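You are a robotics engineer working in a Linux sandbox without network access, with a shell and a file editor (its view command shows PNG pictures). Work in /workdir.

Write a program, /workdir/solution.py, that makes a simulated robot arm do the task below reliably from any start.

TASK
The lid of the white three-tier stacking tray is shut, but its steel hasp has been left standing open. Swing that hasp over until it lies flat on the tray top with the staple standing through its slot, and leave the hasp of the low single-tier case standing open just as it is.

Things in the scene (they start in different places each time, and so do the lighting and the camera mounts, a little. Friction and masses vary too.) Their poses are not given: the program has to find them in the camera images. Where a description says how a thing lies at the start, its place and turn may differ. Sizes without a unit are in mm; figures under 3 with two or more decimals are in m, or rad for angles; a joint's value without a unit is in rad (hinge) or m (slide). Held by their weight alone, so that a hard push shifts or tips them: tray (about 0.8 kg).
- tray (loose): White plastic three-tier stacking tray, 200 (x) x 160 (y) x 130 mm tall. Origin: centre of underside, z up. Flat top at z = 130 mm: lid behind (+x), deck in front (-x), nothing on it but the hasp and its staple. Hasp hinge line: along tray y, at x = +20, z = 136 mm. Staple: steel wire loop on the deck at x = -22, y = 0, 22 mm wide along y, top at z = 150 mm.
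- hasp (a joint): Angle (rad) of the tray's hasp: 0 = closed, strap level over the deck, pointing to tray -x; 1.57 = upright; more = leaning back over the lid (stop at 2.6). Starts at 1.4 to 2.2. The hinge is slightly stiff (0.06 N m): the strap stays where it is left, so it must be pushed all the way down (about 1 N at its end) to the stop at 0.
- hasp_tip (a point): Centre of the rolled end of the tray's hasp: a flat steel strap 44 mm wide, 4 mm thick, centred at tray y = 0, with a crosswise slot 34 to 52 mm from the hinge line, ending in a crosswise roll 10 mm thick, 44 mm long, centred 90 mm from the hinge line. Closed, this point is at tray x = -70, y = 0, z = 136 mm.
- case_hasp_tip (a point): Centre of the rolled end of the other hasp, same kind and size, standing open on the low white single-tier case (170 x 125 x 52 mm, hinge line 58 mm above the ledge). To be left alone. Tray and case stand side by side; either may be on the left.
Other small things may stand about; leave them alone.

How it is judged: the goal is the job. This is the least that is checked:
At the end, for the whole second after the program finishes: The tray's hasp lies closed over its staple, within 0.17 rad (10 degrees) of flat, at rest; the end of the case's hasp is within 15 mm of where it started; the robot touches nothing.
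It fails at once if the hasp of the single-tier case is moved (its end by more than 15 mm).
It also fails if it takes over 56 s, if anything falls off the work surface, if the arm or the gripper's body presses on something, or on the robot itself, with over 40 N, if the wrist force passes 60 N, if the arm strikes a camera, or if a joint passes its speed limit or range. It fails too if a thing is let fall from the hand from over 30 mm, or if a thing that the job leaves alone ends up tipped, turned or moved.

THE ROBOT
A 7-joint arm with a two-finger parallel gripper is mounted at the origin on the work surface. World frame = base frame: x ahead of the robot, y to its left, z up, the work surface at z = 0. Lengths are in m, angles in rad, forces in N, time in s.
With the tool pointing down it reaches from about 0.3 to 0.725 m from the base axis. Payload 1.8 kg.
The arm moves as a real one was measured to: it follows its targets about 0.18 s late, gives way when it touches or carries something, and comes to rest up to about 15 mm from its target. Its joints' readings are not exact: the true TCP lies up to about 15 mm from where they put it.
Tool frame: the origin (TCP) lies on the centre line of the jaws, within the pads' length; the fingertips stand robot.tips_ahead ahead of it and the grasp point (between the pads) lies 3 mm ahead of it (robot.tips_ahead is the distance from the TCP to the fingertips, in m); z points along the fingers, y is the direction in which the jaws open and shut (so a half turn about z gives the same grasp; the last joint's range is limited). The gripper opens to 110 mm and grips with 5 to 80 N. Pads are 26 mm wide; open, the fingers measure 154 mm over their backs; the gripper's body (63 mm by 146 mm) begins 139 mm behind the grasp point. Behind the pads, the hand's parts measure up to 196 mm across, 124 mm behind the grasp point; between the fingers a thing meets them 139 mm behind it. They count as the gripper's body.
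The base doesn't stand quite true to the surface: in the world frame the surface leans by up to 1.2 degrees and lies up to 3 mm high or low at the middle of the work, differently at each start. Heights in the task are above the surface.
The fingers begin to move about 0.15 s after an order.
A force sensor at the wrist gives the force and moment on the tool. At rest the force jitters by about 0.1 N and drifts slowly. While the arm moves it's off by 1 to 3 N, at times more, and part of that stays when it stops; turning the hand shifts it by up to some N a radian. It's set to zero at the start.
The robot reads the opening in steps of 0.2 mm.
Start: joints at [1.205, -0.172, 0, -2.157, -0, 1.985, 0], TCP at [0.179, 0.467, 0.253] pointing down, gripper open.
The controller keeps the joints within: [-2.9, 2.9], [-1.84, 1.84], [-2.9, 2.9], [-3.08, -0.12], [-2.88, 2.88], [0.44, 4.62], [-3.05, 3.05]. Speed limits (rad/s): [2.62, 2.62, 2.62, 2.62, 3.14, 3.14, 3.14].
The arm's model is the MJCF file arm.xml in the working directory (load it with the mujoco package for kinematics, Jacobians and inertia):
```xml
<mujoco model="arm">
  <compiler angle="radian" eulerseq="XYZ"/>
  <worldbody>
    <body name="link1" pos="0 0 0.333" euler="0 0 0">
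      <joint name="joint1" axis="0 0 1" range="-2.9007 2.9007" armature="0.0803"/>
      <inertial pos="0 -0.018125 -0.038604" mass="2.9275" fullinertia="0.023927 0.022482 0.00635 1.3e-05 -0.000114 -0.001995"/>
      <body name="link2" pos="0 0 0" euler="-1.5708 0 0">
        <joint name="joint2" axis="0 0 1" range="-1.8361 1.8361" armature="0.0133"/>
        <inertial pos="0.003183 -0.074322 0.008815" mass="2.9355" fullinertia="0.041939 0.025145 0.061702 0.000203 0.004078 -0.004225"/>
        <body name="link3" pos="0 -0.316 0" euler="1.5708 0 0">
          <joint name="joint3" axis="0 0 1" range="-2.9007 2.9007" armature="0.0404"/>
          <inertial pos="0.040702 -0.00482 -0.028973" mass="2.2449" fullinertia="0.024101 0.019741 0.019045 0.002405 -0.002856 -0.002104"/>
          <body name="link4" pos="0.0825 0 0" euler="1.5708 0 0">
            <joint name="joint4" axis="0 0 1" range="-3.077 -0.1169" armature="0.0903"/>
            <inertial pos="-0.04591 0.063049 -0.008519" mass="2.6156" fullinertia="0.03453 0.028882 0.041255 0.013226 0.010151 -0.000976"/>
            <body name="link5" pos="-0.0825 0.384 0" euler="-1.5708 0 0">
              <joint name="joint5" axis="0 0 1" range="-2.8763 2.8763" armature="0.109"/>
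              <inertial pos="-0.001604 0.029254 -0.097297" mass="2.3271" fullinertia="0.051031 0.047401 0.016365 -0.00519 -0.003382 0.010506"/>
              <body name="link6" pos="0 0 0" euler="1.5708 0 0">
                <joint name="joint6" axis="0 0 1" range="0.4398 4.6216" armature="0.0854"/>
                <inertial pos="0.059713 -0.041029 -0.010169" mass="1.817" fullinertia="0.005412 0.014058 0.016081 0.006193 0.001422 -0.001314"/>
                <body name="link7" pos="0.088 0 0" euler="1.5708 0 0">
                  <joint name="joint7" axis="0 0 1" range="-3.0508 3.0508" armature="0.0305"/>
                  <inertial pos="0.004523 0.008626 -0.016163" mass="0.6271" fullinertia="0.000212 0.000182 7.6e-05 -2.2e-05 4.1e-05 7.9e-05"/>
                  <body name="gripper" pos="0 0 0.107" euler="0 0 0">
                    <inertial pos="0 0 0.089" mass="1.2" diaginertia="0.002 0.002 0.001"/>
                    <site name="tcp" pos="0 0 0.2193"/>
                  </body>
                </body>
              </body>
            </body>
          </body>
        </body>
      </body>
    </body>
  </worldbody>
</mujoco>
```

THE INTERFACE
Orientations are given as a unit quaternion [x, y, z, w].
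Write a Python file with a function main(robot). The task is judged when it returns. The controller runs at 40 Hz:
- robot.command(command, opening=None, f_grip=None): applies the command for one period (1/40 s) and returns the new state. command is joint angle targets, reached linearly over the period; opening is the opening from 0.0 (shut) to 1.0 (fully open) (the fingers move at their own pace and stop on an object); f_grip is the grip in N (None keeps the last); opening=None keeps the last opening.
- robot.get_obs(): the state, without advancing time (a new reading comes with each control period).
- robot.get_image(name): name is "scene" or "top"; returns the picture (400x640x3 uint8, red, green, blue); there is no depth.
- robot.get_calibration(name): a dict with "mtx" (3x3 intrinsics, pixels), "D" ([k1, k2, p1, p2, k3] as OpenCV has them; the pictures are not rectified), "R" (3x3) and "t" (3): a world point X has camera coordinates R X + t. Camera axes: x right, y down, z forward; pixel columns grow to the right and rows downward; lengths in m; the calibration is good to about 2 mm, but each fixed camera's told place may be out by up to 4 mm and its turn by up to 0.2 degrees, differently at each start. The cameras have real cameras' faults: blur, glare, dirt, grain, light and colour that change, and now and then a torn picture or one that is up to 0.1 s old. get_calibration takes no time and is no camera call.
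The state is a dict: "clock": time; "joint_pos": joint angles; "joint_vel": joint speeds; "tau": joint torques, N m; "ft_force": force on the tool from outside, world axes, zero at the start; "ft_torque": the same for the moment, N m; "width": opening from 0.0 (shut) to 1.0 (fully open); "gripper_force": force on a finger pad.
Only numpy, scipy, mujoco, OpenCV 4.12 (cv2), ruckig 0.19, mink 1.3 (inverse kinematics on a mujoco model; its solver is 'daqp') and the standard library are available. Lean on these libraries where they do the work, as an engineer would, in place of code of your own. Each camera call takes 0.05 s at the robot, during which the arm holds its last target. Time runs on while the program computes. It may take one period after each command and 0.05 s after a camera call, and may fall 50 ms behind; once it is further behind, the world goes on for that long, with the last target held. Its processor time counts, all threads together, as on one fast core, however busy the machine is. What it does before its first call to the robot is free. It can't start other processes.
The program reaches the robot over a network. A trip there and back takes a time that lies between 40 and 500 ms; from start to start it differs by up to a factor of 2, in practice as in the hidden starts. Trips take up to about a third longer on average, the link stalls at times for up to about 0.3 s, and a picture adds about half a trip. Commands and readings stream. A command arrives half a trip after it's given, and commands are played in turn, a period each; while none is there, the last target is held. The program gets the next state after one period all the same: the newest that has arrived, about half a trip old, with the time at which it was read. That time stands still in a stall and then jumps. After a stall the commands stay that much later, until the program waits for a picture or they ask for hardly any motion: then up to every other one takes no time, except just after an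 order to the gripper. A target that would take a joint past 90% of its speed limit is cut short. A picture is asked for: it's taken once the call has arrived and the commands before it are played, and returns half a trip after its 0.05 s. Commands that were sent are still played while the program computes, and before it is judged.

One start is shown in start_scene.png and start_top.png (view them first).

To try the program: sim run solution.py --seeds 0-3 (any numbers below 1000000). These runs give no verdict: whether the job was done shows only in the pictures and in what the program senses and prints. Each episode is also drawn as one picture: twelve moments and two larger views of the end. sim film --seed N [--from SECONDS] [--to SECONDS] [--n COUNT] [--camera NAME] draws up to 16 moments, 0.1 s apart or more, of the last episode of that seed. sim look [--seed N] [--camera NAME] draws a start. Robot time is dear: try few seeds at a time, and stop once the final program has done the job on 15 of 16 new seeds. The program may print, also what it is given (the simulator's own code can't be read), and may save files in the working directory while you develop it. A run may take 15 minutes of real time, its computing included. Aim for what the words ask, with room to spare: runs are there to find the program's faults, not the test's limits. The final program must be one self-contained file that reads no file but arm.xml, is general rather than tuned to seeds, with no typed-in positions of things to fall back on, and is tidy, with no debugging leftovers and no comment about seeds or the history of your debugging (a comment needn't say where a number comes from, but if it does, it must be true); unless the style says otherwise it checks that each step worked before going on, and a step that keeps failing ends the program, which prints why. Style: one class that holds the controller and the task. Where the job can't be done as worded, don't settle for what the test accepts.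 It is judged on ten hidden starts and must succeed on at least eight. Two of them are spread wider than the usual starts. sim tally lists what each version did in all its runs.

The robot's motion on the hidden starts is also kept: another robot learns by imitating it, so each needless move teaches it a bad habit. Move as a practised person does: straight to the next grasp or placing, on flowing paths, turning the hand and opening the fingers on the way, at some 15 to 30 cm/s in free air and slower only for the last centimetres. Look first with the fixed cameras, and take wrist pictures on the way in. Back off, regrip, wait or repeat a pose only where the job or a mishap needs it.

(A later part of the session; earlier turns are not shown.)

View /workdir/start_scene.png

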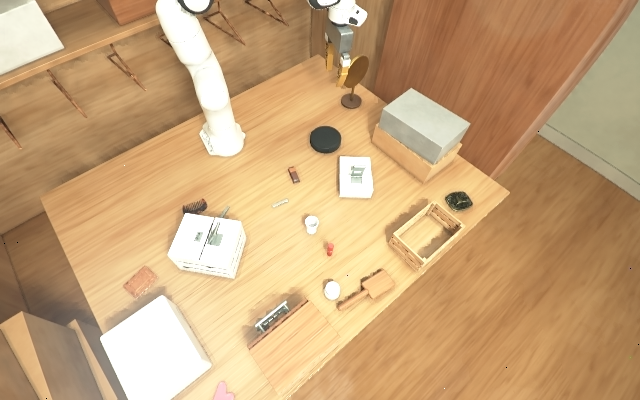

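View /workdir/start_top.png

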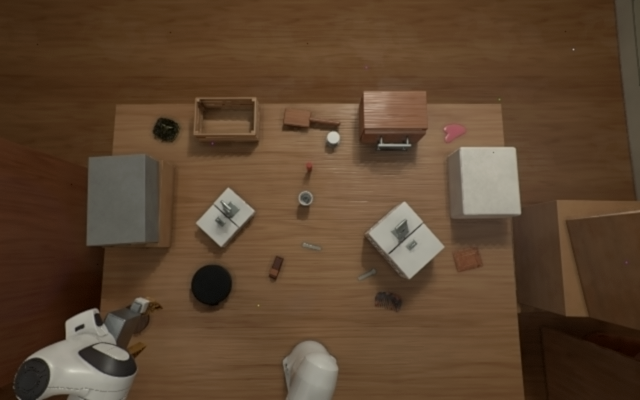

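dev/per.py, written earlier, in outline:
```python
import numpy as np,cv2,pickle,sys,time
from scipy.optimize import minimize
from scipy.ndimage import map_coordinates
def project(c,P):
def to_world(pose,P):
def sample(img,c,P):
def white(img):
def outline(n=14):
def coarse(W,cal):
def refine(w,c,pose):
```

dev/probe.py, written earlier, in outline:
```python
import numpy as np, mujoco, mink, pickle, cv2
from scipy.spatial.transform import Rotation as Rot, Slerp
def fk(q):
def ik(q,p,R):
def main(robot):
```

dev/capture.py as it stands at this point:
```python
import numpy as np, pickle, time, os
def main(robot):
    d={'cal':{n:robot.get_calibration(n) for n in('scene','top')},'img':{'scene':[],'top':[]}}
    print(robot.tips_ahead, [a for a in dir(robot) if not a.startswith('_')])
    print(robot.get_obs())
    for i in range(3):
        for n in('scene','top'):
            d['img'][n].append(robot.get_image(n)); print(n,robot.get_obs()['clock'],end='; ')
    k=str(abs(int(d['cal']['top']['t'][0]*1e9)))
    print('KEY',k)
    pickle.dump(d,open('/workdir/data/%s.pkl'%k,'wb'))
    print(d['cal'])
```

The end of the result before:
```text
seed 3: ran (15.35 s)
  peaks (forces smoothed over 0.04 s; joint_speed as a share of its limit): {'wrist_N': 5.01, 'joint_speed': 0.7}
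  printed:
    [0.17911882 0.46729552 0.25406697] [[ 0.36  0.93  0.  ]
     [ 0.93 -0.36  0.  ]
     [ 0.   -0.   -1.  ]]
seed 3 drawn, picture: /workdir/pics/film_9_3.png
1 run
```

```bash
cd /workdir; cat > dev/pv.py <<'E'
import numpy as np,pickle,cv2,sys
sys.path.insert(0,'dev')
from per import project
from probe import fk
np.set_printoptions(precision=3,suppress=True,linewidth=200)
L,ims,cal=pickle.load(open('data/probe.pk','rb'))
for r in L[::10]: print(r[0].round(2),r[1:4],((r[4:7]-r[1:4])*1000).round(1),r[7:10].round(1),r[10].round(2),((r[18:25]-r[11:18])*1000).round(0))
cols=[]
for q,im in ims:
    p,R=fk(q);col=[]
    for n in im:
        uv=project(cal[n],p);k=6
        M=np.array([[k,0,240-k*uv[0]],[0,k,240-k*uv[1]]])
        a=cv2.warpAffine(im[n],M,(480,480),flags=cv2.INTER_CUBIC)
        for y in(-.01,.01):
          for x in(-.013,.013):
            u=project(cal[n],p+R@[x,y,.022]);cv2.circle(a,tuple((M@np.r_[u,1]).astype(int).tolist()),2,(255,0,0),-1)
        col.append(a)
    cols.append(np.vstack(col))
cv2.imwrite('dev/o.png',np.hstack(cols)[...,::-1])
E
python dev/pv.py
```

View /workdir/dev/o.png

View /workdir/pics/film_9_3.png

```text
0.0 [0.179 0.467 0.254] [-0.  0. -0.] [0. 0. 0.] 1.0 [0. 0. 0. 0. 0. 0. 0.]
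0.17 [0.183 0.462 0.255] [-3.6  5.2 -0.5] [-0.1 -0.  -0. ] 1.0 [ 5. 11.  5. 10.  1.  1.  3.]
0.42 [0.2   0.437 0.257] [-20.8  30.7  -3. ] [-0.3  0.3 -0.2] 0.56 [29. 63. 32. 58.  8.  5. 18.]
0.67 [0.236 0.385 0.262] [-47.4  78.3  -7.6] [-0.5  1.3 -0.2] 0.01 [ 76. 154.  77. 133.  32.  21.  51.]
0.92 [0.287 0.311 0.269] [-70.1 121.5 -11.3] [-0.9  1.2 -0.5] 0.0 [128. 205. 128. 157.  74.  40. 101.]
1.17 [0.346 0.225 0.278] [-83.3 146.9 -11.7] [-0.2  1.7 -0.5] 0.0 [169. 166. 174.  98. 105.  49. 143.]
1.41 [0.404 0.14  0.286] [-85.3 150.  -10.8] [ 0.7 -0.2 -0.8] 0.0 [166.  53. 200. -14.  98.  41. 169.]
1.66 [0.452 0.07  0.293] [-76.3 128.9 -11.2] [-0.3  0.5  0.8] 0.0 [ 116.  -71.  192. -123.   46.   32.  170.]
1.92 [0.484 0.024 0.298] [-60.4  88.7 -11.2] [ 0.7 -1.7 -1. ] 0.0 [  56. -149.  143. -178.  -14.   36.  145.]
2.16 [0.498 0.003 0.3  ] [-38.9  52.2  -5.5] [-0.4 -1.  -0.1] 0.0 [  26. -143.   87. -147.  -35.   35.  107.]
2.42 [0.5 0.  0.3] [-13.   13.6  -3.3] [ 0.1 -1.3  1.4] 0.0 [ 11. -73.  26. -74. -38.  32.  62.]
2.67 [0.5 0.  0.3] [-2.2  0.5 -2.5] [ 0.4 -0.2 -1. ] 0.0 [  8. -32.   5. -36. -33.  26.  44.]
3.68 [ 0.5 -0.   0.3] [-0.8  0.1 -1.8] [ 0.  -0.3 -0.3] 0.0 [  8. -24.   4. -27. -30.  22.  43.]
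3.92 [ 0.501 -0.003  0.305] [-1.8  3.2 -7. ] [ 0.  -0.2 -0.2] 0.0 [ 12. -26.   5. -42. -32.  35.  29.]
4.18 [ 0.506 -0.018  0.329] [ -6.6  17.4 -30.2] [ 0.1  0.2 -1. ] 0.0 [  29.  -41.   11. -115.  -42.   93.  -36.]
4.43 [ 0.515 -0.044  0.374] [-13.9  36.4 -63.6] [-0.5  0.6 -0.5] 0.0 [  49.  -86.   29. -238.  -65.  177. -141.]
4.68 [ 0.526 -0.079  0.431] [-20.3  49.8 -89.2] [ 0.5  0.6 -0.8] 0.0 [  69. -181.   70. -385. -117.  254. -193.]
4.92 [ 0.537 -0.112  0.486] [-23.9  51.5 -94. ] [ 0.8  0.3 -2.1] 0.0 [ 133. -319.  121. -528. -216.  314. -158.]
5.18 [ 0.545 -0.136  0.527] [-24.4  40.4 -77.7] [ 0.3 -1.4 -0.1] 0.0 [ 304. -432.   94. -663. -328.  374. -100.]
5.42 [ 0.549 -0.148  0.547] [-22.   22.6 -44.6] [-0.1 -0.4  1.9] 0.0 [ 638. -340. -631. -706.   58.  326. -172.]
5.68 [ 0.55 -0.15  0.55] [-24.2   9.  -36.3] [-1.8 -2.4 -3.4] 0.0 [ 528.  273. -841.  321.  338. -217. -186.]
5.92 [ 0.55 -0.15  0.55] [  0.6  12.7 -28.2] [ 0.5  2.9 -0.8] 0.0 [ 300.  350. -501.  531.  214. -254. -116.]
6.94 [ 0.55 -0.15  0.55] [-4.7  4.3 -6.1] [-0.2 -0.1 -0.2] 0.0 [  14.  364.  -24.  667.   17. -305.  -14.]
7.19 [ 0.55  -0.149  0.552] [-5.3  3.5 -7.9] [-0.2 -0.3 -0.1] 0.0 [  13. -123.  -25. -232.   17.   98.  -14.]
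7.44 [ 0.553 -0.146  0.562] [ -7.5   0.1 -17.9] [ 0.2 -0.4  0. ] 0.0 [ 10.  31. -29.  10.  16. -45.  -9.]
7.69 [ 0.558 -0.139  0.584] [ -8.6  -7.7 -38.2] [ 0.6 -1.  -1.2] 0.0 [   5.  237.  -34.  313.   11. -240.    3.]
7.94 [ 0.566 -0.128  0.617] [ -6.3 -17.8 -56.4] [-0.2  0.1 -0.1] 0.0 [  -2.  403.  -34.  546.    0. -420.   26.]
8.19 [ 0.575 -0.114  0.658] [ -0.4 -28.7 -64.6] [ 0.  -1.1 -0.6] 0.0 [ -12.  449.  -24.  606.  -19. -513.   62.]
8.44 [ 0.586 -0.098  0.705] [ -2.9 -33.  -68.1] [ 0.7 -0.6  0.4] 0.0 [ -26.  418.   -8.  586.  -47. -590.  107.]
8.7 [ 0.597 -0.083  0.75 ] [ -5.3 -33.9 -66.9] [0.2 0.  0. ] 0.0 [ -45.  328.    9.  507.  -82. -618.  141.]
8.94 [ 0.606 -0.07   0.791] [ -6.2 -31.3 -63.7] [ 0.7 -0.7 -0.2] 0.0 [ -81.  217.   27.  400. -103. -607.  175.]
9.19 [ 0.613 -0.059  0.822] [ -4.3 -24.4 -54. ] [ 0.  -0.3  0.7] 0.0 [-130.  104.   57.  265. -112. -516.  199.]
9.45 [ 0.618 -0.053  0.841] [ -0.3 -15.1 -38.7] [-1.  -0.6  0.5] 0.0 [-159.   34.   83.  145. -100. -362.  191.]
9.7 [ 0.62  -0.05   0.849] [  3.7  -8.9 -22.2] [ 0.  -0.6 -0.2] 0.0 [-133.   16.   74.   75.  -73. -206.  145.]
9.94 [ 0.62 -0.05  0.85] [ 4.9 -3.5 -8.9] [-0.2 -0.6  0.2] 0.0 [-73.  15.  42.  39. -49. -91.  89.]
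10.19 [ 0.62 -0.05  0.85] [ 4.8 -0.7 -2.6] [-0.1 -0.1 -0.2] 0.0 [-33.  15.  19.  26. -38. -40.  58.]
11.2 [ 0.62 -0.05  0.85] [ 4.8 -0.2 -1.7] [-0.2 -0.3 -0.2] 0.0 [-22.  15.  12.  24. -36. -32.  51.]
11.47 [ 0.62 -0.05  0.85] [ 4.8 -0.2 -1.7] [-0.3 -0.2 -0.3] 0.0 [-12.  14.   3.  23. -57. -31.  12.]
11.71 [ 0.62 -0.05  0.85] [ 4.8 -0.5 -1.8] [-0.3  0.1 -0. ] 0.0 [  31.   12.  -36.   18. -133.  -25. -151.]
11.97 [ 0.62 -0.05  0.85] [ 4.9 -1.5 -2.5] [ 0.   0.1 -0.7] 0.0 [ 102.    9.  -95.    7. -197.  -11. -365.]
12.21 [ 0.62 -0.05  0.85] [ 4.5  1.2 -3. ] [-0.5 -0.5  0.7] 0.0 [ 136.    8. -115.   -4. -205.    5. -440.]
12.46 [ 0.62 -0.05  0.85] [ 4.3  1.  -4.6] [-0.1 -0.3 -0.7] 0.0 [ 108.    9.  -86.  -11. -142.   15. -332.]
12.71 [ 0.62 -0.05  0.85] [ 4.8 -0.4 -7. ] [ 0.3  0.8 -0.1] 0.0 [  55.    9.  -42.  -12.  -65.   17. -138.]
12.97 [ 0.62 -0.05  0.85] [ 5.1 -1.1 -8.6] [ 0.5 -0.1 -0.3] 0.0 [ 26.   9. -19. -11. -32.  13. -32.]
```

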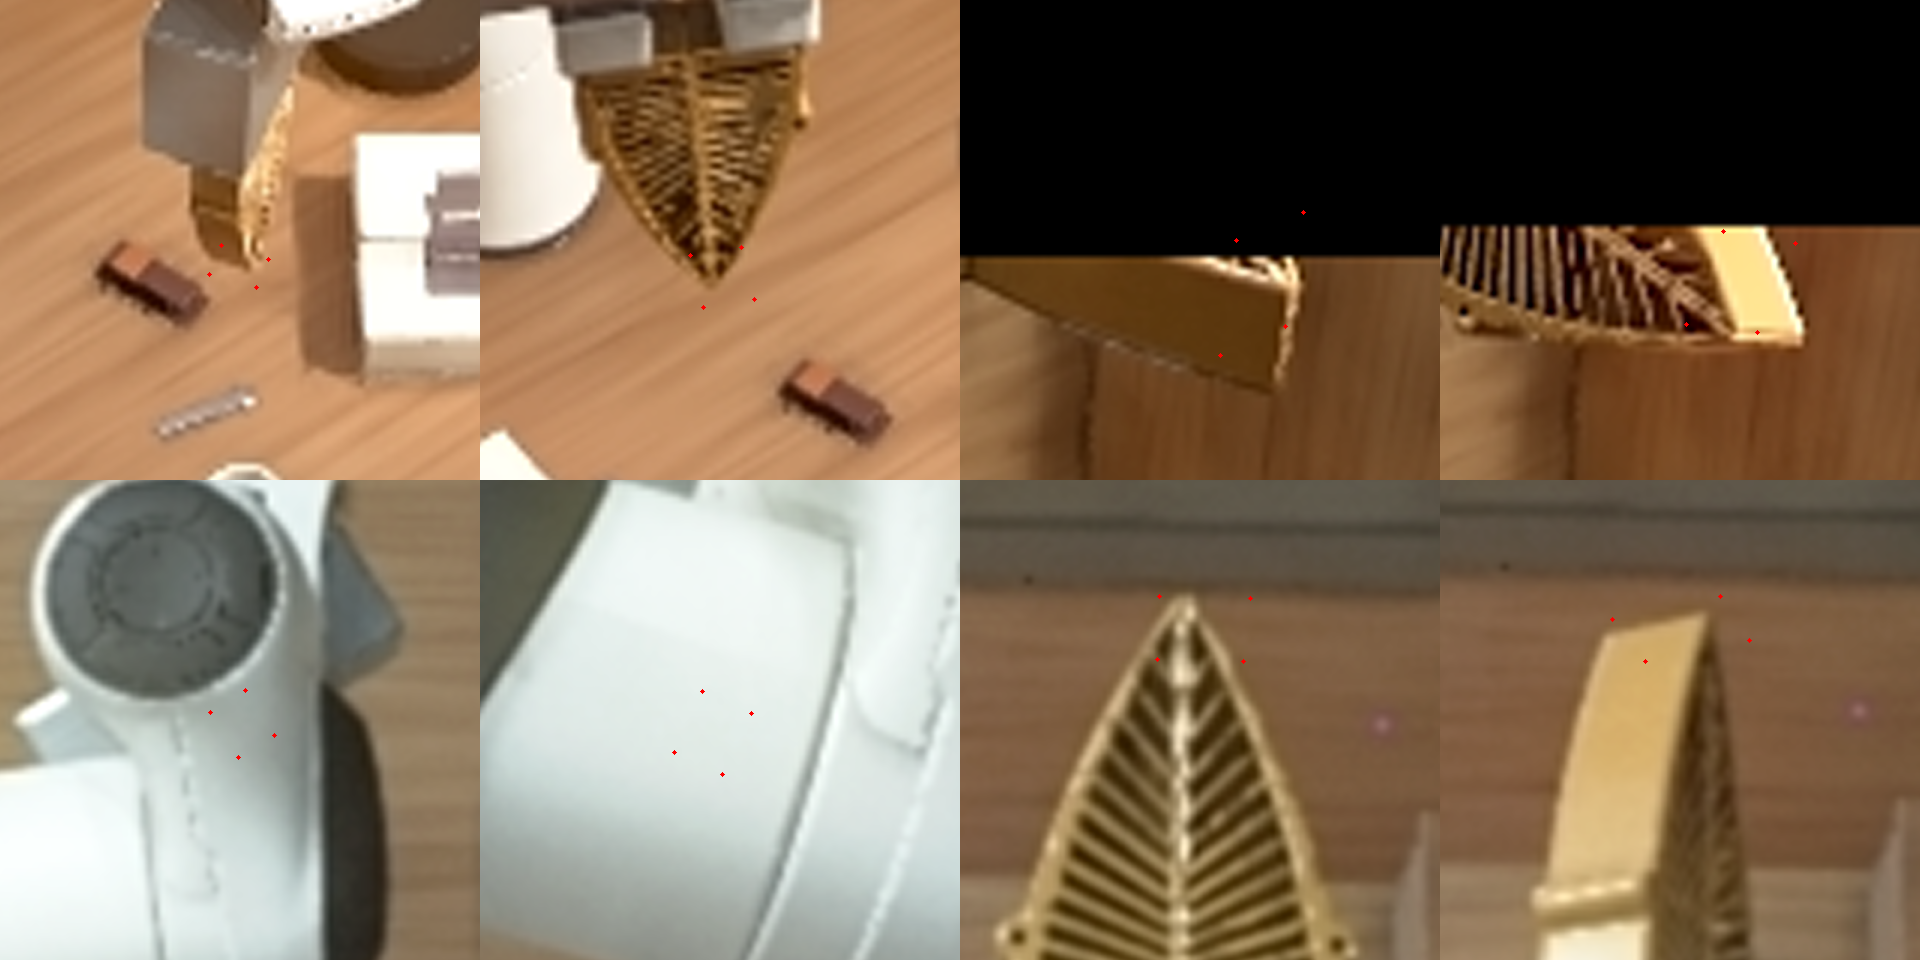

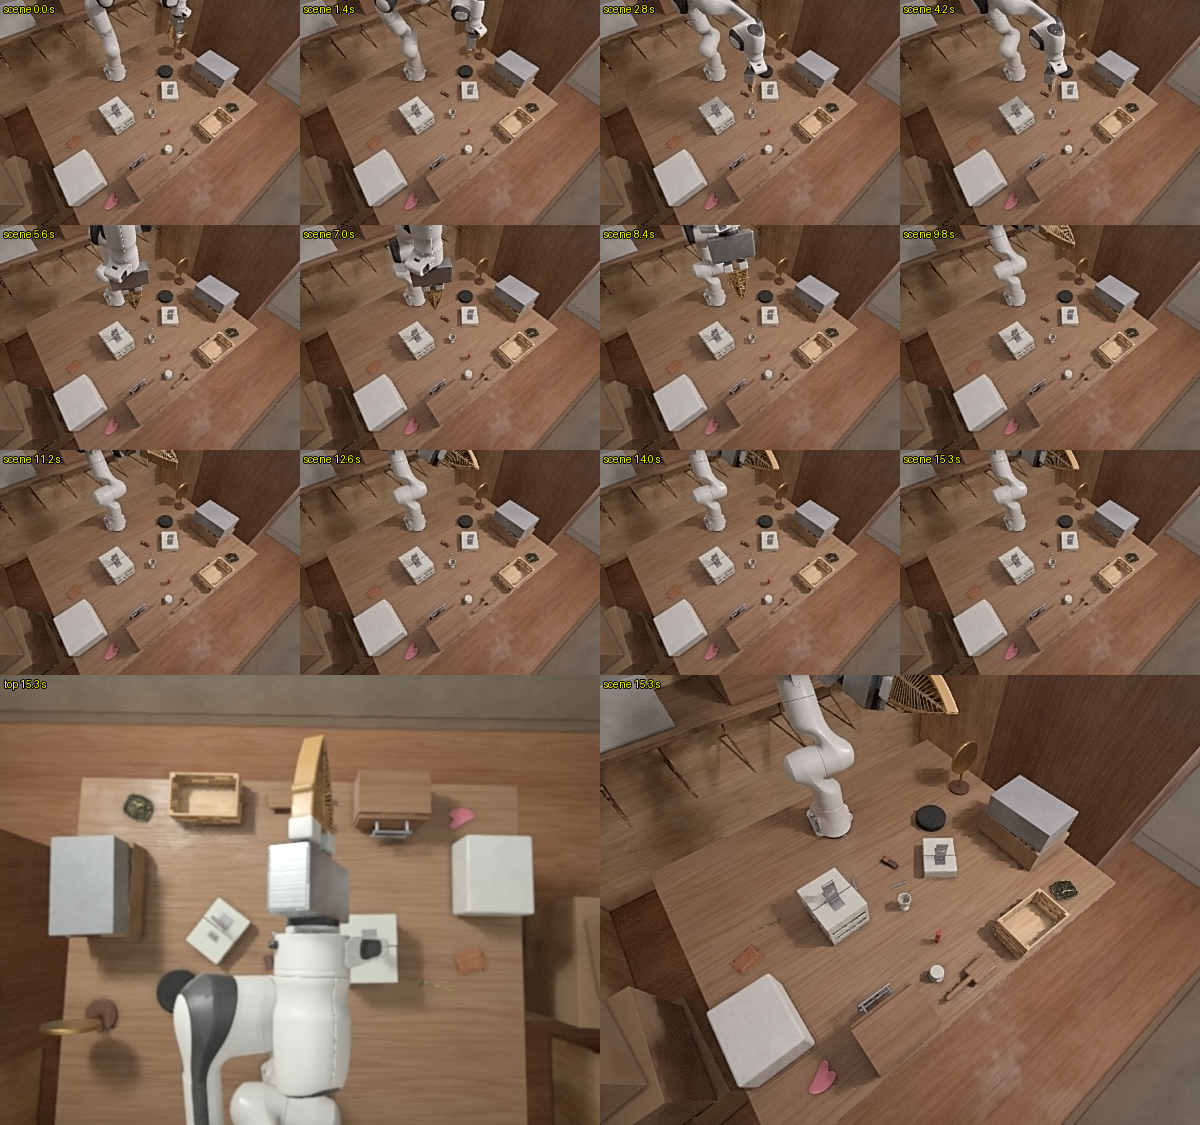

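```bash
cd /workdir; cat > solution.py <<'E'
"""Close the hasp of the three-tier tray with one stroke of a finger.

The two fixed cameras give the tray's pose and the hasp's angle. The open hand comes down
astride the strap, and the inner face of the finger behind it draws it over on an arc about
the hinge. The thin fingertip ends between slot and roll, where it presses the strap onto its
stop. The hand then leaves the cameras' view of the hasp, and they confirm that it lies flat.

Lengths are in m, angles in rad. A tray pose is (x, y, yaw).
"""
import cv2
import mink
import mujoco
import numpy as np
from scipy.interpolate import BSpline
from scipy.ndimage import gaussian_filter1d
from scipy.optimize import minimize
from scipy.spatial.transform import Rotation

DT = 1 / 40
CAMERAS = ("top", "scene")

# The tray, in its own frame. Marks on its top are (x from, x to, half width).
HALF_TOP = np.array([0.100, 0.080])
TOP_Z = 0.130
HINGE = np.array([0.020, 0.0, 0.136])
ROLL_AT, ROLL_RADIUS, STRAP_HALF_WIDTH = 0.090, 0.005, 0.022
TOP_MARKS = ((0.004, 0.008, 0.080),      # seam of the lid
             (0.016, 0.056, 0.022),      # hinge leaf
             (-0.032, -0.012, 0.018))    # staple plate
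HASP_ANGLES = np.arange(0.0, 2.61, 0.05)

# What counts as seen.
MIN_EDGE, MIN_MATCH = 0.10, 0.35
MAX_VIEW_GAP, MAX_VIEW_TURN = 0.022, 0.07
LOOKS_FLAT = 0.17

# The stroke.
FULL_OPENING, JAW_GAP = 0.110, 0.088
PUSH_AT = 0.069          # hinge to fingertip, midway between the slot and the roll
BEHIND = 0.026           # room between finger and roll on the way down
ABOVE = 0.035            # room over the roll on the way in
TRAVEL_Z = 0.255         # fingertip height in free air
PRESS_FROM, PRESS_DEPTH = 0.016, 0.030   # the slow press, above and below the flat strap
PRESS_FORCE, SNAG_FORCE = 4.0, 12.0
STOP_TOLERANCE = 0.022   # how far from its nominal height the stop may be felt
FREE_SPEED, ENTRY_SPEED, SWING_SPEED, PRESS_SPEED = 0.29, 0.15, 0.10, 0.025
ACCELERATION, TURN_SPEED = 0.7, 1.1
NEAREST, UPRIGHT_REACH, HAND_LENGTH = 0.35, 0.68, 0.33
ATTEMPTS, LOOKS, LAST_START = 3, 4, 40.0


class Failure(Exception):
    """A step that cannot be completed."""


def about_z(angle):
    return Rotation.from_rotvec([0.0, 0.0, angle]).as_matrix()


def to_world(pose, points):
    return np.asarray(points) @ about_z(pose[2]).T + [pose[0], pose[1], 0.0]


def to_tray(pose, points):
    return (np.asarray(points) - [pose[0], pose[1], 0.0]) @ about_z(pose[2])


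def on_strap(angle, radius):
    """The point of the strap's centre line at this distance from the hinge, in the tray frame."""
    return HINGE + radius * np.array([-np.cos(angle), 0.0, np.sin(angle)])


def wrap(angle, period):
    return (angle + period / 2) % period - period / 2


def top_grid(xs, ys):
    return np.stack(np.meshgrid(xs, ys, [TOP_Z], indexing="ij"), -1)[:, :, 0]


def top_outline(count):
    """Points along the four edges of the tray top (4, count, 3) and their outward normals."""
    normals = np.array([[1.0, 0, 0], [-1, 0, 0], [0, 1, 0], [0, -1, 0]])
    along = np.linspace(-0.88, 0.88, count)[:, None] * np.abs(normals[:, None, [1, 0, 2]])
    return (normals[:, None] + along) * [*HALF_TOP, 0.0] + [0.0, 0.0, TOP_Z], normals


class HaspCloser:
    def __init__(self, robot):
        cv2.setNumThreads(1)
        model = mujoco.MjModel.from_xml_path("arm.xml")
        self.arm = mink.Configuration(model)
        self.reach = mink.FrameTask("tcp", "site", 1.0, 0.3, lm_damping=0.01)
        self.posture = mink.PostureTask(model, [0, 0, 0.02, 0, 0, 0, 0])
        self.posture.set_target(np.zeros(7))
        self.limits = [mink.ConfigurationLimit(model, min_distance_from_limits=0.06)]

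        self.robot = robot
        self.calibration = {name: robot.get_calibration(name) for name in CAMERAS}
        self.state = robot.get_obs()
        self.target = np.array(self.state["joint_pos"])
        # The pushing fingertip is at (0, side * JAW_GAP / 2, tips_ahead) in the tool frame.
        self.side = 1.0
        # Where that fingertip was last sent, and the heading of the tool's y axis there.
        self.tip = self.fingertip(self.target)
        jaw_axis = self.tool_pose(self.target)[1][:, 1]
        self.heading = np.arctan2(jaw_axis[1], jaw_axis[0])

    # ---------------------------------------------------------------- seeing

    def sample(self, name, image, points):
        """The image's values at a 2-D array of world points."""
        cal = self.calibration[name]
        local = points @ cal["R"].T + cal["t"]
        ray = local[..., :2] / local[..., 2:]
        r2 = (ray ** 2).sum(-1, keepdims=True)
        ray = ray * (1 + r2 * (cal["D"][0] + r2 * (cal["D"][1] + r2 * cal["D"][4])))
        pixels = (ray * np.diag(cal["mtx"])[:2] + cal["mtx"][:2, 2]).astype(np.float32)
        return cv2.remap(image, pixels, None, cv2.INTER_LINEAR, borderMode=cv2.BORDER_REPLICATE)

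    def camera_place(self, name):
        return -self.calibration[name]["R"].T @ self.calibration[name]["t"]

    def search_tray(self, whiteness):
        """Rough pose of the best rectangle of the tray top's size and height in both views."""
        step, margin, count = 0.005, 27, 8
        xs, ys = np.arange(0.05, 0.95, step), np.arange(-0.7, 0.7, step)
        grid = top_grid(xs, ys)
        slopes = [np.gradient(cv2.GaussianBlur(self.sample(name, image, grid), (0, 0), 1.0))
                  for name, image in whiteness.items()]
        rows, cols = len(xs) - 2 * margin, len(ys) - 2 * margin
        edges, normals = top_outline(count)
        yaws = np.radians(np.arange(-90, 90, 5))
        scores = np.zeros((len(yaws), rows, cols), np.float32)
        for score, yaw in zip(scores, yaws):
            turn = about_z(yaw).T[:, :2]
            for edge, (nx, ny) in zip(edges @ turn, (normals @ turn).tolist()):
                contrast = sum(np.clip(-gx * nx - gy * ny, 0, 0.15)
                               - 0.5 * np.minimum(np.abs(gy * nx - gx * ny), 0.15)
                               for gx, gy in slopes)
                cells = np.rint(edge / step).astype(int) + margin
                # The root favours four fair edges over two strong ones.
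                score += np.sqrt(np.maximum(
                    sum(contrast[i:i + rows, j:j + cols] for i, j in cells), 0))
        k, i, j = np.unravel_index(scores.argmax(), scores.shape)
        return np.array([xs[i + margin], ys[j + margin], yaws[k]])

    def fit_tray(self, name, whiteness, pose):
        """The pose refined on the top's edges in one view, and those edges' mean contrast."""
        edges, normals = top_outline(14)
        pairs = np.concatenate([edges - 0.003 * normals[:, None], edges + 0.003 * normals[:, None]])

        def cost(candidate):
            values = self.sample(name, whiteness, to_world(candidate, pairs))
            return -np.clip(values[:4] - values[4:], -0.1, 0.7).mean()

        simplex = pose + np.vstack([np.zeros(3), np.diag([0.004, 0.004, 0.04])])
        fit = minimize(cost, pose, method="Nelder-Mead",
                       options={"initial_simplex": simplex, "xatol": 5e-4, "fatol": 1e-3})
        return fit.x, -fit.fun

    def match_hasp(self, name, image, pose):
        """Correlation of the tray top in one view with a drawing of it at each of HASP_ANGLES."""
        step, fine = 0.002, 16
        xs, ys = (np.arange(-half + 0.006, half - 0.005, step) for half in HALF_TOP)
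        eye = to_tray(pose, self.camera_place(name))

        def detail(picture):
            band = cv2.GaussianBlur(picture, (0, 0), 1.2) - cv2.GaussianBlur(picture, (0, 0), 4.0)
            band -= band.mean()
            return band / (np.linalg.norm(band) + 1e-6)

        def draw(canvas, points):
            flat = eye + (points - eye) * (TOP_Z - eye[2]) / (points[:, 2:] - eye[2])
            cells = np.rint((flat[:, [1, 0]] - [ys[0], xs[0]]) / step * fine).astype(np.int32)
            cv2.fillConvexPoly(canvas, cv2.convexHull(cells), 0, cv2.LINE_8, 4)

        grey = cv2.cvtColor(image, cv2.COLOR_RGB2GRAY).astype(np.float32)
        seen = detail(self.sample(name, grey, to_world(pose, top_grid(xs, ys))))
        bare = np.full(seen.shape, 255, np.uint8)
        for near, far, half in TOP_MARKS:
            draw(bare, np.array([[x, y, TOP_Z] for x in (near, far) for y in (-half, half)]))
        across = np.array([0.0, STRAP_HALF_WIDTH, 0.0])
        matches = []
        for angle in HASP_ANGLES:
            canvas = bare.copy()
            end = on_strap(angle, ROLL_AT)
            roll = [end + ROLL_RADIUS * np.array([np.cos(a), 0, np.sin(a)])
                    for a in np.arange(4) * np.pi / 2]
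            for part in (np.array([HINGE, end]), np.array(roll)):
                draw(canvas, np.vstack([part - across, part + across]))
            matches.append((detail(canvas.astype(np.float32)) * seen).sum())
        return np.array(matches)

    def interpret(self, images, known=None):
        """The tray's pose and the hasp's angle in a pair of pictures, or None if unclear."""
        # Wood is dark in the blue channel and the white tray is not.
        whiteness = {name: cv2.GaussianBlur(np.log(image[..., 2] + np.float32(15)), (0, 0), 0.7)
                     for name, image in images.items()}
        rough = self.search_tray(whiteness) if known is None else known
        poses, contrasts = zip(*(self.fit_tray(name, whiteness[name], rough) for name in CAMERAS))
        gap = poses[0] - poses[1]
        if (min(contrasts) < MIN_EDGE or np.hypot(*gap[:2]) > MAX_VIEW_GAP
                or abs(gap[2]) > MAX_VIEW_TURN):
            return None
        # The outline looks the same after a half turn; the marks on the top do not.
        flips = np.array([[0, 0, 0], [0, 0, np.pi]] if known is None else [[0, 0, 0]])
        matches = np.array([[self.match_hasp(name, images[name], pose + flip)
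                             for name, pose in zip(CAMERAS, poses)] for flip in flips])
        evidence = (np.maximum(matches, 0) ** 2).sum(1)
        flip, best = np.unravel_index(evidence.argmax(), evidence.shape)
        self.dbg = (contrasts, gap, matches, evidence)
        if matches[flip, :, best].max() < MIN_MATCH:
            return None
        return np.average(poses, 0, weights=[0.6, 0.4]) + flips[flip], HASP_ANGLES[best]
E
cat > dev/ev.py <<'E'
import sys,pickle,time,numpy as np
sys.path.insert(0,'.')
import solution as S
np.set_printoptions(precision=3,suppress=True,linewidth=200)
class R:
    tips_ahead=.022
    def __init__(s,d): s.d=d
    def get_calibration(s,n): return s.d['cal'][n]
for f in sys.argv[1:]:
    d=pickle.load(open(f'data/s{f}.pkl','rb'))
    h=S.HaspCloser.__new__(S.HaspCloser);h.calibration=d['cal']
    for i in range(len(d['img']['top'])):
        t=time.time();r=h.interpret({n:d['img'][n][i] for n in S.CAMERAS});t=time.time()-t
        c,g,m,e=h.dbg
        print(f,r and (r[0],round(float(r[1]),2)),np.array(c),g,'ang',S.HASP_ANGLES[m[0].argmax(1)],m[0].max(1),'ev',e.max(1),round(t,2))
E
python dev/ev.py 0 1 2 3 4 5 6 7
```

```text
0 (array([ 0.622,  0.225, -0.912]), 2.2) [0.342 0.192] [ 0.011 -0.003  0.004] ang [2.2  2.55] [0.768 0.3  ] ev [0.654 0.029] 0.13
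0 (array([ 0.622,  0.225, -0.914]), 2.2) [0.347 0.156] [ 0.012 -0.004  0.001] ang [2.2  2.55] [0.78  0.271] ev [0.646 0.039] 0.11
0 (array([ 0.622,  0.226, -0.916]), 2.25) [0.347 0.14 ] [ 0.013 -0.005  0.007] ang [2.2  2.55] [0.779 0.258] ev [0.634 0.04 ] 0.11
1 (array([ 0.591, -0.184,  0.927]), 1.45) [0.472 0.462] [-0.005  0.007  0.002] ang [1.45 1.4 ] [0.851 0.603] ev [1.084 0.004] 0.12
1 (array([ 0.591, -0.184,  0.927]), 1.45) [0.471 0.46 ] [-0.005  0.007  0.001] ang [1.45 1.45] [0.851 0.601] ev [1.085 0.004] 0.12
1 (array([ 0.591, -0.184,  0.926]), 1.45) [0.472 0.464] [-0.005  0.007  0.001] ang [1.45 1.4 ] [0.85  0.601] ev [1.08  0.004] 0.13
2 (array([ 0.542,  0.201, -0.681]), 1.95) [0.481 0.34 ] [ 0.007 -0.003 -0.   ] ang [1.95 1.95] [0.806 0.618] ev [1.032 0.029] 0.11
2 (array([ 0.542,  0.201, -0.682]), 1.95) [0.473 0.348] [ 0.007 -0.003 -0.001] ang [1.95 1.95] [0.8   0.634] ev [1.042 0.025] 0.11
2 (array([ 0.542,  0.201, -0.682]), 1.95) [0.476 0.333] [ 0.007 -0.003 -0.005] ang [1.95 1.95] [0.803 0.618] ev [1.027 0.03 ] 0.12
3 (array([ 0.389, -0.23 ,  0.043]), 1.45) [0.477 0.373] [-0.006 -0.001 -0.005] ang [1.45 1.55] [0.91  0.689] ev [1.278 0.002] 0.12
3 (array([ 0.389, -0.23 ,  0.044]), 1.45) [0.472 0.366] [-0.006 -0.001 -0.006] ang [1.45 1.55] [0.911 0.681] ev [1.265 0.002] 0.11
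3 (array([ 0.389, -0.23 ,  0.042]), 1.45) [0.474 0.375] [-0.006 -0.001 -0.002] ang [1.45 1.5 ] [0.912 0.674] ev [1.267 0.001] 0.1
4 (array([ 0.559,  0.185, -0.628]), 1.85) [0.445 0.314] [ 0.003 -0.004 -0.009] ang [1.85 1.85] [0.856 0.791] ev [1.359 0.011] 0.11
4 (array([ 0.559,  0.185, -0.627]), 1.85) [0.442 0.307] [ 0.003 -0.004 -0.013] ang [1.85 1.85] [0.853 0.78 ] ev [1.337 0.011] 0.11
4 (array([ 0.559,  0.185, -0.627]), 1.85) [0.445 0.31 ] [ 0.003 -0.004 -0.011] ang [1.85 1.85] [0.857 0.784] ev [1.349 0.01 ] 0.11
5 (array([ 0.405, -0.264, -0.618]), 2.2) [0.376 0.393] [-0.006  0.004 -0.01 ] ang [2.2 2.2] [0.864 0.698] ev [1.234 0.034] 0.11
5 (array([ 0.405, -0.264, -0.619]), 2.2) [0.376 0.393] [-0.005  0.004 -0.011] ang [2.2 2.2] [0.863 0.707] ev [1.244 0.035] 0.1
5 (array([ 0.405, -0.264, -0.618]), 2.2) [0.379 0.391] [-0.006  0.004 -0.01 ] ang [2.2 2.2] [0.865 0.694] ev [1.229 0.033] 0.11
6 (array([ 0.479,  0.317, -0.057]), 1.5) [0.436 0.403] [-0.    -0.003  0.003] ang [1.55 1.5 ] [0.82  0.795] ev [1.301 0.   ] 0.11
6 (array([ 0.479,  0.317, -0.056]), 1.5) [0.438 0.404] [-0.    -0.003 -0.001] ang [1.5 1.5] [0.825 0.794] ev [1.312 0.   ] 0.1
6 (array([ 0.479,  0.317, -0.057]), 1.5) [0.444 0.405] [-0.    -0.003  0.002] ang [1.5 1.5] [0.828 0.801] ev [1.328 0.   ] 0.11
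7 (array([ 0.49 , -0.263, -0.685]), 1.75) [0.493 0.38 ] [-0.001 -0.    -0.002] ang [1.75 1.8 ] [0.846 0.915] ev [1.525 0.016] 0.1
7 (array([ 0.49 , -0.262, -0.685]), 1.75) [0.493 0.38 ] [-0.001 -0.    -0.004] ang [1.75 1.8 ] [0.842 0.916] ev [1.517 0.017] 0.11
7 (array([ 0.49 , -0.262, -0.686]), 1.75) [0.496 0.379] [-0.001 -0.001 -0.003] ang [1.75 1.8 ] [0.846 0.92 ] ev [1.523 0.019] 0.1
```

```bash
cd /workdir; python - <<'E'
s=open('solution.py').read()
s=s[:s.index('    def interpret(')]
s=s.replace('from scipy.interpolate import BSpline\n','')
a=s.index('# What counts as seen.');b=s.index('class Failure')
s=s[:a]+'''# What counts as seen.
MIN_EDGE, MIN_MATCH = 0.10, 0.45
MAX_VIEW_GAP, MAX_VIEW_TURN = 0.022, 0.07
LOOKS_FLAT = 0.12

# The stroke.
FULL_OPENING, JAW_GAP, GRIP = 0.110, 0.088, 40.0
PUSH_AT = 0.069          # hinge to fingertip, midway between the slot and the roll
RETRY_SHIFT = 0.013      # change of that distance after a stroke that fell short
BEHIND = 0.026           # room between finger and hasp on the way down
ABOVE = 0.035            # room over the roll on the way in
PRESS_FROM, PRESS_DEPTH = 0.012, 0.035   # the slow press, above and below the flat strap
STOP_TOLERANCE = 0.022   # how far above its nominal height the stop may be felt
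PRESS_FORCE, SNAG_FORCE = 5.0, 14.0
LEAVE_Z, LEAVE_SWING, LEAVE_DRAW = 0.26, 0.15, 0.05

# The arm.
FREE_SPEED, ENTRY_SPEED, SWING_SPEED, PRESS_SPEED = 0.28, 0.16, 0.10, 0.025
TURN_SPEED, MAX_WRIST_ANGLE, BLEND_TIME = 1.1, 2.5, 0.13
NEAREST, UPRIGHT_REACH, HAND_LENGTH = 0.34, 0.68, 0.33

ATTEMPTS, LOOKS, LAST_START = 3, 4, 38.0


'''+s[b:]
a=s.index('        # The pushing fingertip is at');b=s.index('    # ---------------------------------------------------------------- seeing')
s=s[:a]+'''        # As last commanded: the point midway between the fingertips, the heading of the jaws'
        # axis, and the way from that point to the fingertip that pushes.
        self.tips, jaws = self.hand_pose(self.target)
        self.heading = np.arctan2(jaws[1], jaws[0])
        self.to_pusher = np.zeros(3)

'''+s[b:]
s=s.replace('''def wrap(''','''def pusher_at(angle, radius):
    """Where the pushing fingertip is, in the tray frame, with the hasp at this angle."""
    if angle <= np.pi / 2:
        return on_strap(angle, radius) + STRAP_HALF_THICKNESS * strap_normal(angle)
    # Leaning back, the roll rests on the finger's face. The finger rises a little faster than
    # the roll does, so that friction helps the hasp up and cannot jam it.
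    lean = angle - np.pi / 2
    overlap = ROLL_AT - radius + 0.013 * lean
    return on_strap(angle, ROLL_AT) + [ROLL_RADIUS, 0.0, -overlap]


def strap_normal(angle):
    return np.array([np.sin(angle), 0.0, np.cos(angle)])


def bearing(point):
    return np.arctan2(point[1], point[0])


def wrap(''')
s=s.replace("ROLL_AT, ROLL_RADIUS, STRAP_HALF_WIDTH = 0.090, 0.005, 0.022","ROLL_AT, ROLL_RADIUS = 0.090, 0.005\nSTRAP_HALF_WIDTH, STRAP_HALF_THICKNESS = 0.022, 0.002")
s=s.replace("np.arctan2(jaws[1], jaws[0])","bearing(jaws)")
s+='''    def interpret(self, images, known=None):
        """The tray's pose and the hasp's angle in a pair of pictures, or None if unclear."""
        # Wood is dark in the blue channel and the white tray is not.
        whiteness = {name: cv2.GaussianBlur(np.log(image[..., 2] + np.float32(15)), (0, 0), 0.7)
                     for name, image in images.items()}
        rough = self.search_tray(whiteness) if known is None else known
        # The outline looks the same after a half turn; the marks on the top do not.
        turns = np.array([[0, 0, 0], [0, 0, np.pi]] if known is None else [[0, 0, 0]])
        poses, matches = [], []
        for name in CAMERAS:
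            pose, contrast = self.fit_tray(name, whiteness[name], rough)
            if contrast > MIN_EDGE:
                poses.append(pose)
                matches.append([self.match_hasp(name, images[name], pose + t) for t in turns])
        if not poses or np.max(matches) < MIN_MATCH:
            return None
        poses, matches = np.array(poses), np.array(matches)
        quality = matches.max((1, 2))
        gaps = poses - poses[quality.argmax()]
        agree = (np.hypot(*gaps.T[:2]) < MAX_VIEW_GAP) & (np.abs(gaps[:, 2]) < MAX_VIEW_TURN)
        evidence = (np.maximum(matches[agree], 0) ** 2).sum(0)
        turn, angle = np.unravel_index(evidence.argmax(), evidence.shape)
        pose = np.average(poses[agree], 0, weights=np.maximum(quality[agree], 0))
        return pose + turns[turn], HASP_ANGLES[angle]

    def look(self, known=None):
        """The tray's pose and the hasp's angle now. A known pose saves the search."""
        for _ in range(LOOKS):
            seen = self.interpret({name: self.robot.get_image(name) for name in CAMERAS}, known)
            if seen is not None:
                return seen
        raise Failure("the cameras do not show the tray and its hasp clearly")

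    # ---------------------------------------------------------------- moving

    def hand_pose(self, joints):
        """The point midway between the fingertips, and the jaws' axis, at these joint angles."""
        self.arm.update(np.asarray(joints))
        tool = self.arm.get_transform_frame_to_world("tcp", "site")
        axes = tool.rotation().as_matrix()
        return tool.translation() + self.robot.tips_ahead * axes[:, 2], axes[:, 1]

    def send(self, tips, heading):
        """Command one period. Beyond upright reach the hand leans about the pushing fingertip."""
        radius = np.hypot(*tips[:2])
        lean = 0.01 * np.logaddexp(0, (radius - UPRIGHT_REACH) / 0.01) / HAND_LENGTH
        tilt = Rotation.from_rotvec(lean * np.array([tips[1], -tips[0], 0]) / radius).as_matrix()
        axes = tilt @ about_z(heading + np.pi / 2) @ np.diag([1.0, -1.0, -1.0])
        tcp = tips + self.to_pusher - tilt @ self.to_pusher - self.robot.tips_ahead * axes[:, 2]
        self.reach.set_target(mink.SE3.from_rotation_and_translation(mink.SO3.from_matrix(axes), tcp))
        self.arm.update(self.target)
        for _ in range(2):
            velocity = mink.solve_ik(self.arm, [self.reach, self.posture], DT, "daqp", 1e-6,
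                                     limits=self.limits)
            self.arm.integrate_inplace(velocity, DT)
        self.target, self.tips, self.heading = self.arm.q.copy(), tips, heading
        self.state = self.robot.command(self.target, opening=JAW_GAP / FULL_OPENING, f_grip=GRIP)

    def follow(self, legs):
        """Flow through legs of (tips, heading, speed) from rest to rest, yielding each period."""
        knots = np.array([[*self.tips, self.heading]] + [[*tips, turn] for tips, turn, _ in legs])
        steps = np.diff(knots, axis=0)
        durations = np.maximum(np.linalg.norm(steps[:, :3], axis=1) / [leg[2] for leg in legs],
                               np.abs(steps[:, 3]) / TURN_SPEED)
        times = np.concatenate([[0.0], np.cumsum(durations)])
        ticks = np.arange(-2.5 * BLEND_TIME, times[-1] + 2.5 * BLEND_TIME + DT, DT)
        path = np.column_stack([np.interp(ticks, times, column) for column in knots.T])
        for point in gaussian_filter1d(path, BLEND_TIME / DT, axis=0, mode="nearest", truncate=2.5):
            self.send(point[:3], point[3])
            yield

    def travel(self, goal, heading):
        """Legs in a straight line to the goal, bowed outward where it passes near the base."""
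        legs = []
        for share in np.linspace(0, 1, 21)[1:]:
            point = self.tips + share * (goal - self.tips)
            shortfall = max(NEAREST / np.hypot(*point[:2]) - 1, 0) if share < 1 else 0
            point[:2] *= 1 + shortfall
            legs.append((point, self.heading + share * (heading - self.heading), FREE_SPEED))
        return legs

    # ---------------------------------------------------------------- the task

    def jaw_heading(self, pose):
        """The heading that puts the jaws along the tray with the least turn the wrist allows."""
        turn = wrap(pose[2] - self.heading, np.pi)
        wrist = self.target[6] + bearing(pose) - bearing(self.tips) - turn
        return self.heading + turn + (np.pi * np.sign(wrist) if abs(wrist) > MAX_WRIST_ANGLE else 0)

    def stroke(self, pose, angle, radius):
        """Come down behind the hasp, draw it over and press it. True if its stop was felt."""
        self.to_pusher = about_z(pose[2]) @ [JAW_GAP / 2, 0.0, 0.0]
        heading = self.jaw_heading(pose)

        def tips_for(pusher):
            return to_world(pose, pusher) - self.to_pusher

        entry = pusher_at(angle, radius) + BEHIND * strap_normal(min(angle, np.pi / 2))
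        over_z = max(on_strap(angle, ROLL_AT)[2] + ROLL_RADIUS, entry[2]) + ABOVE
        flat = pusher_at(0.0, radius)
        legs = self.travel(tips_for([entry[0], 0.0, over_z]), heading)
        legs.append((tips_for(entry), heading, ENTRY_SPEED))
        legs += [(tips_for(pusher_at(a, radius)), heading, SWING_SPEED)
                 for a in np.arange(angle, PRESS_FROM / radius, -0.05)]
        legs.append((tips_for(flat + [0.0, 0.0, PRESS_FROM]), heading, SWING_SPEED))
        legs.append((tips_for(flat - [0.0, 0.0, PRESS_DEPTH]), heading, PRESS_SPEED))

        forces, zero = [], np.array(self.state["ft_force"])
        for _ in self.follow(legs):
            forces.append(self.state["ft_force"])
            force = np.mean(forces[-3:], 0) - zero
            at_stop = self.hand_pose(self.state["joint_pos"])[0][2] < flat[2] + STOP_TOLERANCE
            if at_stop and force[2] > PRESS_FORCE:
                return True
            if np.linalg.norm(force) > SNAG_FORCE:
                print(f"The hand met {np.linalg.norm(force):.0f} N short of the hasp's stop.")
                return False
        return False

    def leave(self):
        """Lift off and swing aside, out of the cameras' line of sight to the hasp."""
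        radius = np.hypot(*self.tips[:2])
        side = np.sign(bearing(self.tips) - bearing(self.camera_place("top")))
        away = about_z(bearing(self.tips) + side * LEAVE_SWING / radius)
        lifted = self.tips + [0.0, 0.0, ROLL_AT]
        aside = away @ [max(radius - LEAVE_DRAW, NEAREST), 0.0, max(LEAVE_Z, lifted[2])]
        for _ in self.follow([(lifted, self.heading, ENTRY_SPEED), (aside, self.heading, FREE_SPEED)]):
            pass

    def run(self):
        pose, angle = self.look()
        print(f"Tray at {np.round(pose, 3)}, hasp at {angle:.2f} rad.")
        radius = PUSH_AT
        for _ in range(ATTEMPTS):
            if self.state["clock"] > LAST_START:
                raise Failure(f"no time for another stroke; the hasp is at {angle:.2f} rad")
            pressed = self.stroke(pose, angle, radius)
            self.leave()
            pose, angle = self.look(pose)
            print(f"Stop felt: {pressed}. Tray at {np.round(pose, 3)}, hasp at {angle:.2f} rad.")
            if pressed and angle < LOOKS_FLAT:
                print("The hasp is closed.")
                return
            # Nearly shut: the finger met the staple, so press farther out. Otherwise it slipped
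            # over the roll, so reach farther in.
            radius = PUSH_AT + (RETRY_SHIFT if pressed else -RETRY_SHIFT)
        raise Failure(f"the hasp is not confirmed closed after {ATTEMPTS} strokes")


def main(robot):
    try:
        HaspCloser(robot).run()
    except Failure as reason:
        print(f"Stopped: {reason}.")
'''
open('solution.py','w').write(s)
E
cat > dev/tail.py <<'E'

import pickle
class Spy(HaspCloser):
    log=[];looks=[]
    def send(self,t,h):
        super().send(t,h);s=self.state
        p,j=self.hand_pose(s['joint_pos'])
        self.log.append(np.r_[s['clock'],t,p,s['ft_force'],s['width'],j,self.target,s['joint_pos'],s['ft_torque']])
    def interpret(self,im,known=None):
        r=super().interpret(im,known);self.looks.append((im,r,len(self.log)));return r
def main(robot):
    h=Spy(robot)
    try: h.run()
    except Failure as e: print('Stopped',e)
    k=str(abs(int(h.calibration['top']['t'][0]*1e9)));print('KEY',k)
    pickle.dump(dict(cal=h.calibration,log=np.array(h.log),looks=h.looks,img={n:[l[0][n] for l in h.looks] for n in CAMERAS}),open('/workdir/data/%s.pkl'%k,'wb'))
E
cat > dev/go.sh <<'E'
cat solution.py dev/tail.py > dev/dbg.py; sim run dev/dbg.py --seeds $1 > dev/last.log; cat dev/last.log
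awk '/^seed.*:/{s=$2;sub(":","",s)} /KEY/{print $NF, s}' dev/last.log | while read k s; do mv data/$k.pkl data/sr$s.pkl; done
E
cat > dev/dry.py <<'E'
import sys,numpy as np,time
sys.path.insert(0,'.')
import solution as S
np.set_printoptions(precision=2,suppress=True,linewidth=200)
class R:
    tips_ahead=.022
    def __init__(s): s.q=np.array([1.205,-.172,0,-2.157,0,1.985,0]);s.Q=[s.q];s.f=np.zeros(3)
    def get_calibration(s,n): return dict(R=np.eye(3),t=-np.array([.41,-.04,1.3]))
    def get_obs(s): return dict(clock=len(s.Q)/40,joint_pos=s.q,ft_force=s.f)
    def command(s,q,**k): s.q=q;s.Q.append(q);return s.get_obs()
class H(S.HaspCloser):
    err=0
    def send(s,t,h):
        super().send(t,h);p,j=s.hand_pose(s.target);j=j*np.sign(j@s.to_pusher)
        if t[2]<.22: s.err=max(s.err,np.linalg.norm(p+j*S.JAW_GAP/2-t-s.to_pusher))
for x in(.33,.5,.64,.68):
  for y in(-.36,-.17,.17,.36):
    res=[]
    for yaw in np.radians([-80,-55,-25,0,25,55,80]):
        r=R();h=H(r);t=time.time();h.stroke(np.array([x,y,yaw]),2.2,.069);h.leave();Q=np.array(r.Q)
        res.append([h.err*1000,(abs(np.diff(Q,axis=0))*40/[2.62,2.62,2.62,2.62,3.14,3.14,3.14]).max(),Q[:,3].max(),Q[:,3].min(),abs(Q[:,6]).max(),abs(Q[:,2]).max(),len(Q)/40,(time.time()-t)/len(Q)*1000])
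    print(x,y,np.max(res,0))
E
python dev/dry.py
```

```text
0.33 -0.36 [ 0.13  0.31 -2.01 -2.59  2.91  0.   10.05  0.29]
0.33 -0.17 [ 0.11  0.41 -2.16 -2.65  2.99  0.27  9.38  0.25]
0.33 0.17 [ 0.14  0.54 -2.16 -2.65  2.2   0.    8.1   0.29]
0.33 0.36 [ 0.17  0.49 -1.99 -2.31  1.73  0.    7.95  0.26]
0.5 -0.36 [ 0.11  0.38 -1.48 -2.54  2.57  0.   10.12  0.32]
0.5 -0.17 [ 0.09  0.32 -1.86 -2.45  2.8   0.    9.47  0.29]
0.5 0.17 [ 0.16  0.46 -1.85 -2.3   2.32  0.    8.5   0.28]
0.5 0.36 [ 0.16  0.48 -1.48 -2.16  1.96  0.    8.15  0.35]
0.64 -0.36 [ 0.1   0.41 -1.38 -2.43  2.38  0.   10.32  0.3 ]
0.64 -0.17 [ 0.12  0.38 -1.41 -2.34  2.62  0.    9.75  0.29]
0.64 0.17 [ 0.11  0.39 -1.41 -2.16  2.37  0.    8.9   0.26]
0.64 0.36 [ 0.14  0.39 -1.38 -2.16  2.08  0.    8.62  0.24]
0.68 -0.36 [ 0.1   0.41 -1.37 -2.41  2.81  0.   10.4   0.24]
0.68 -0.17 [ 0.1   0.39 -1.41 -2.31  2.58  0.    9.85  0.25]
0.68 0.17 [ 0.11  0.38 -1.41 -2.16  2.38  0.    9.03  0.3 ]
0.68 0.36 [ 0.11  0.37 -1.37 -2.16  2.11  0.    8.78  0.31]
```

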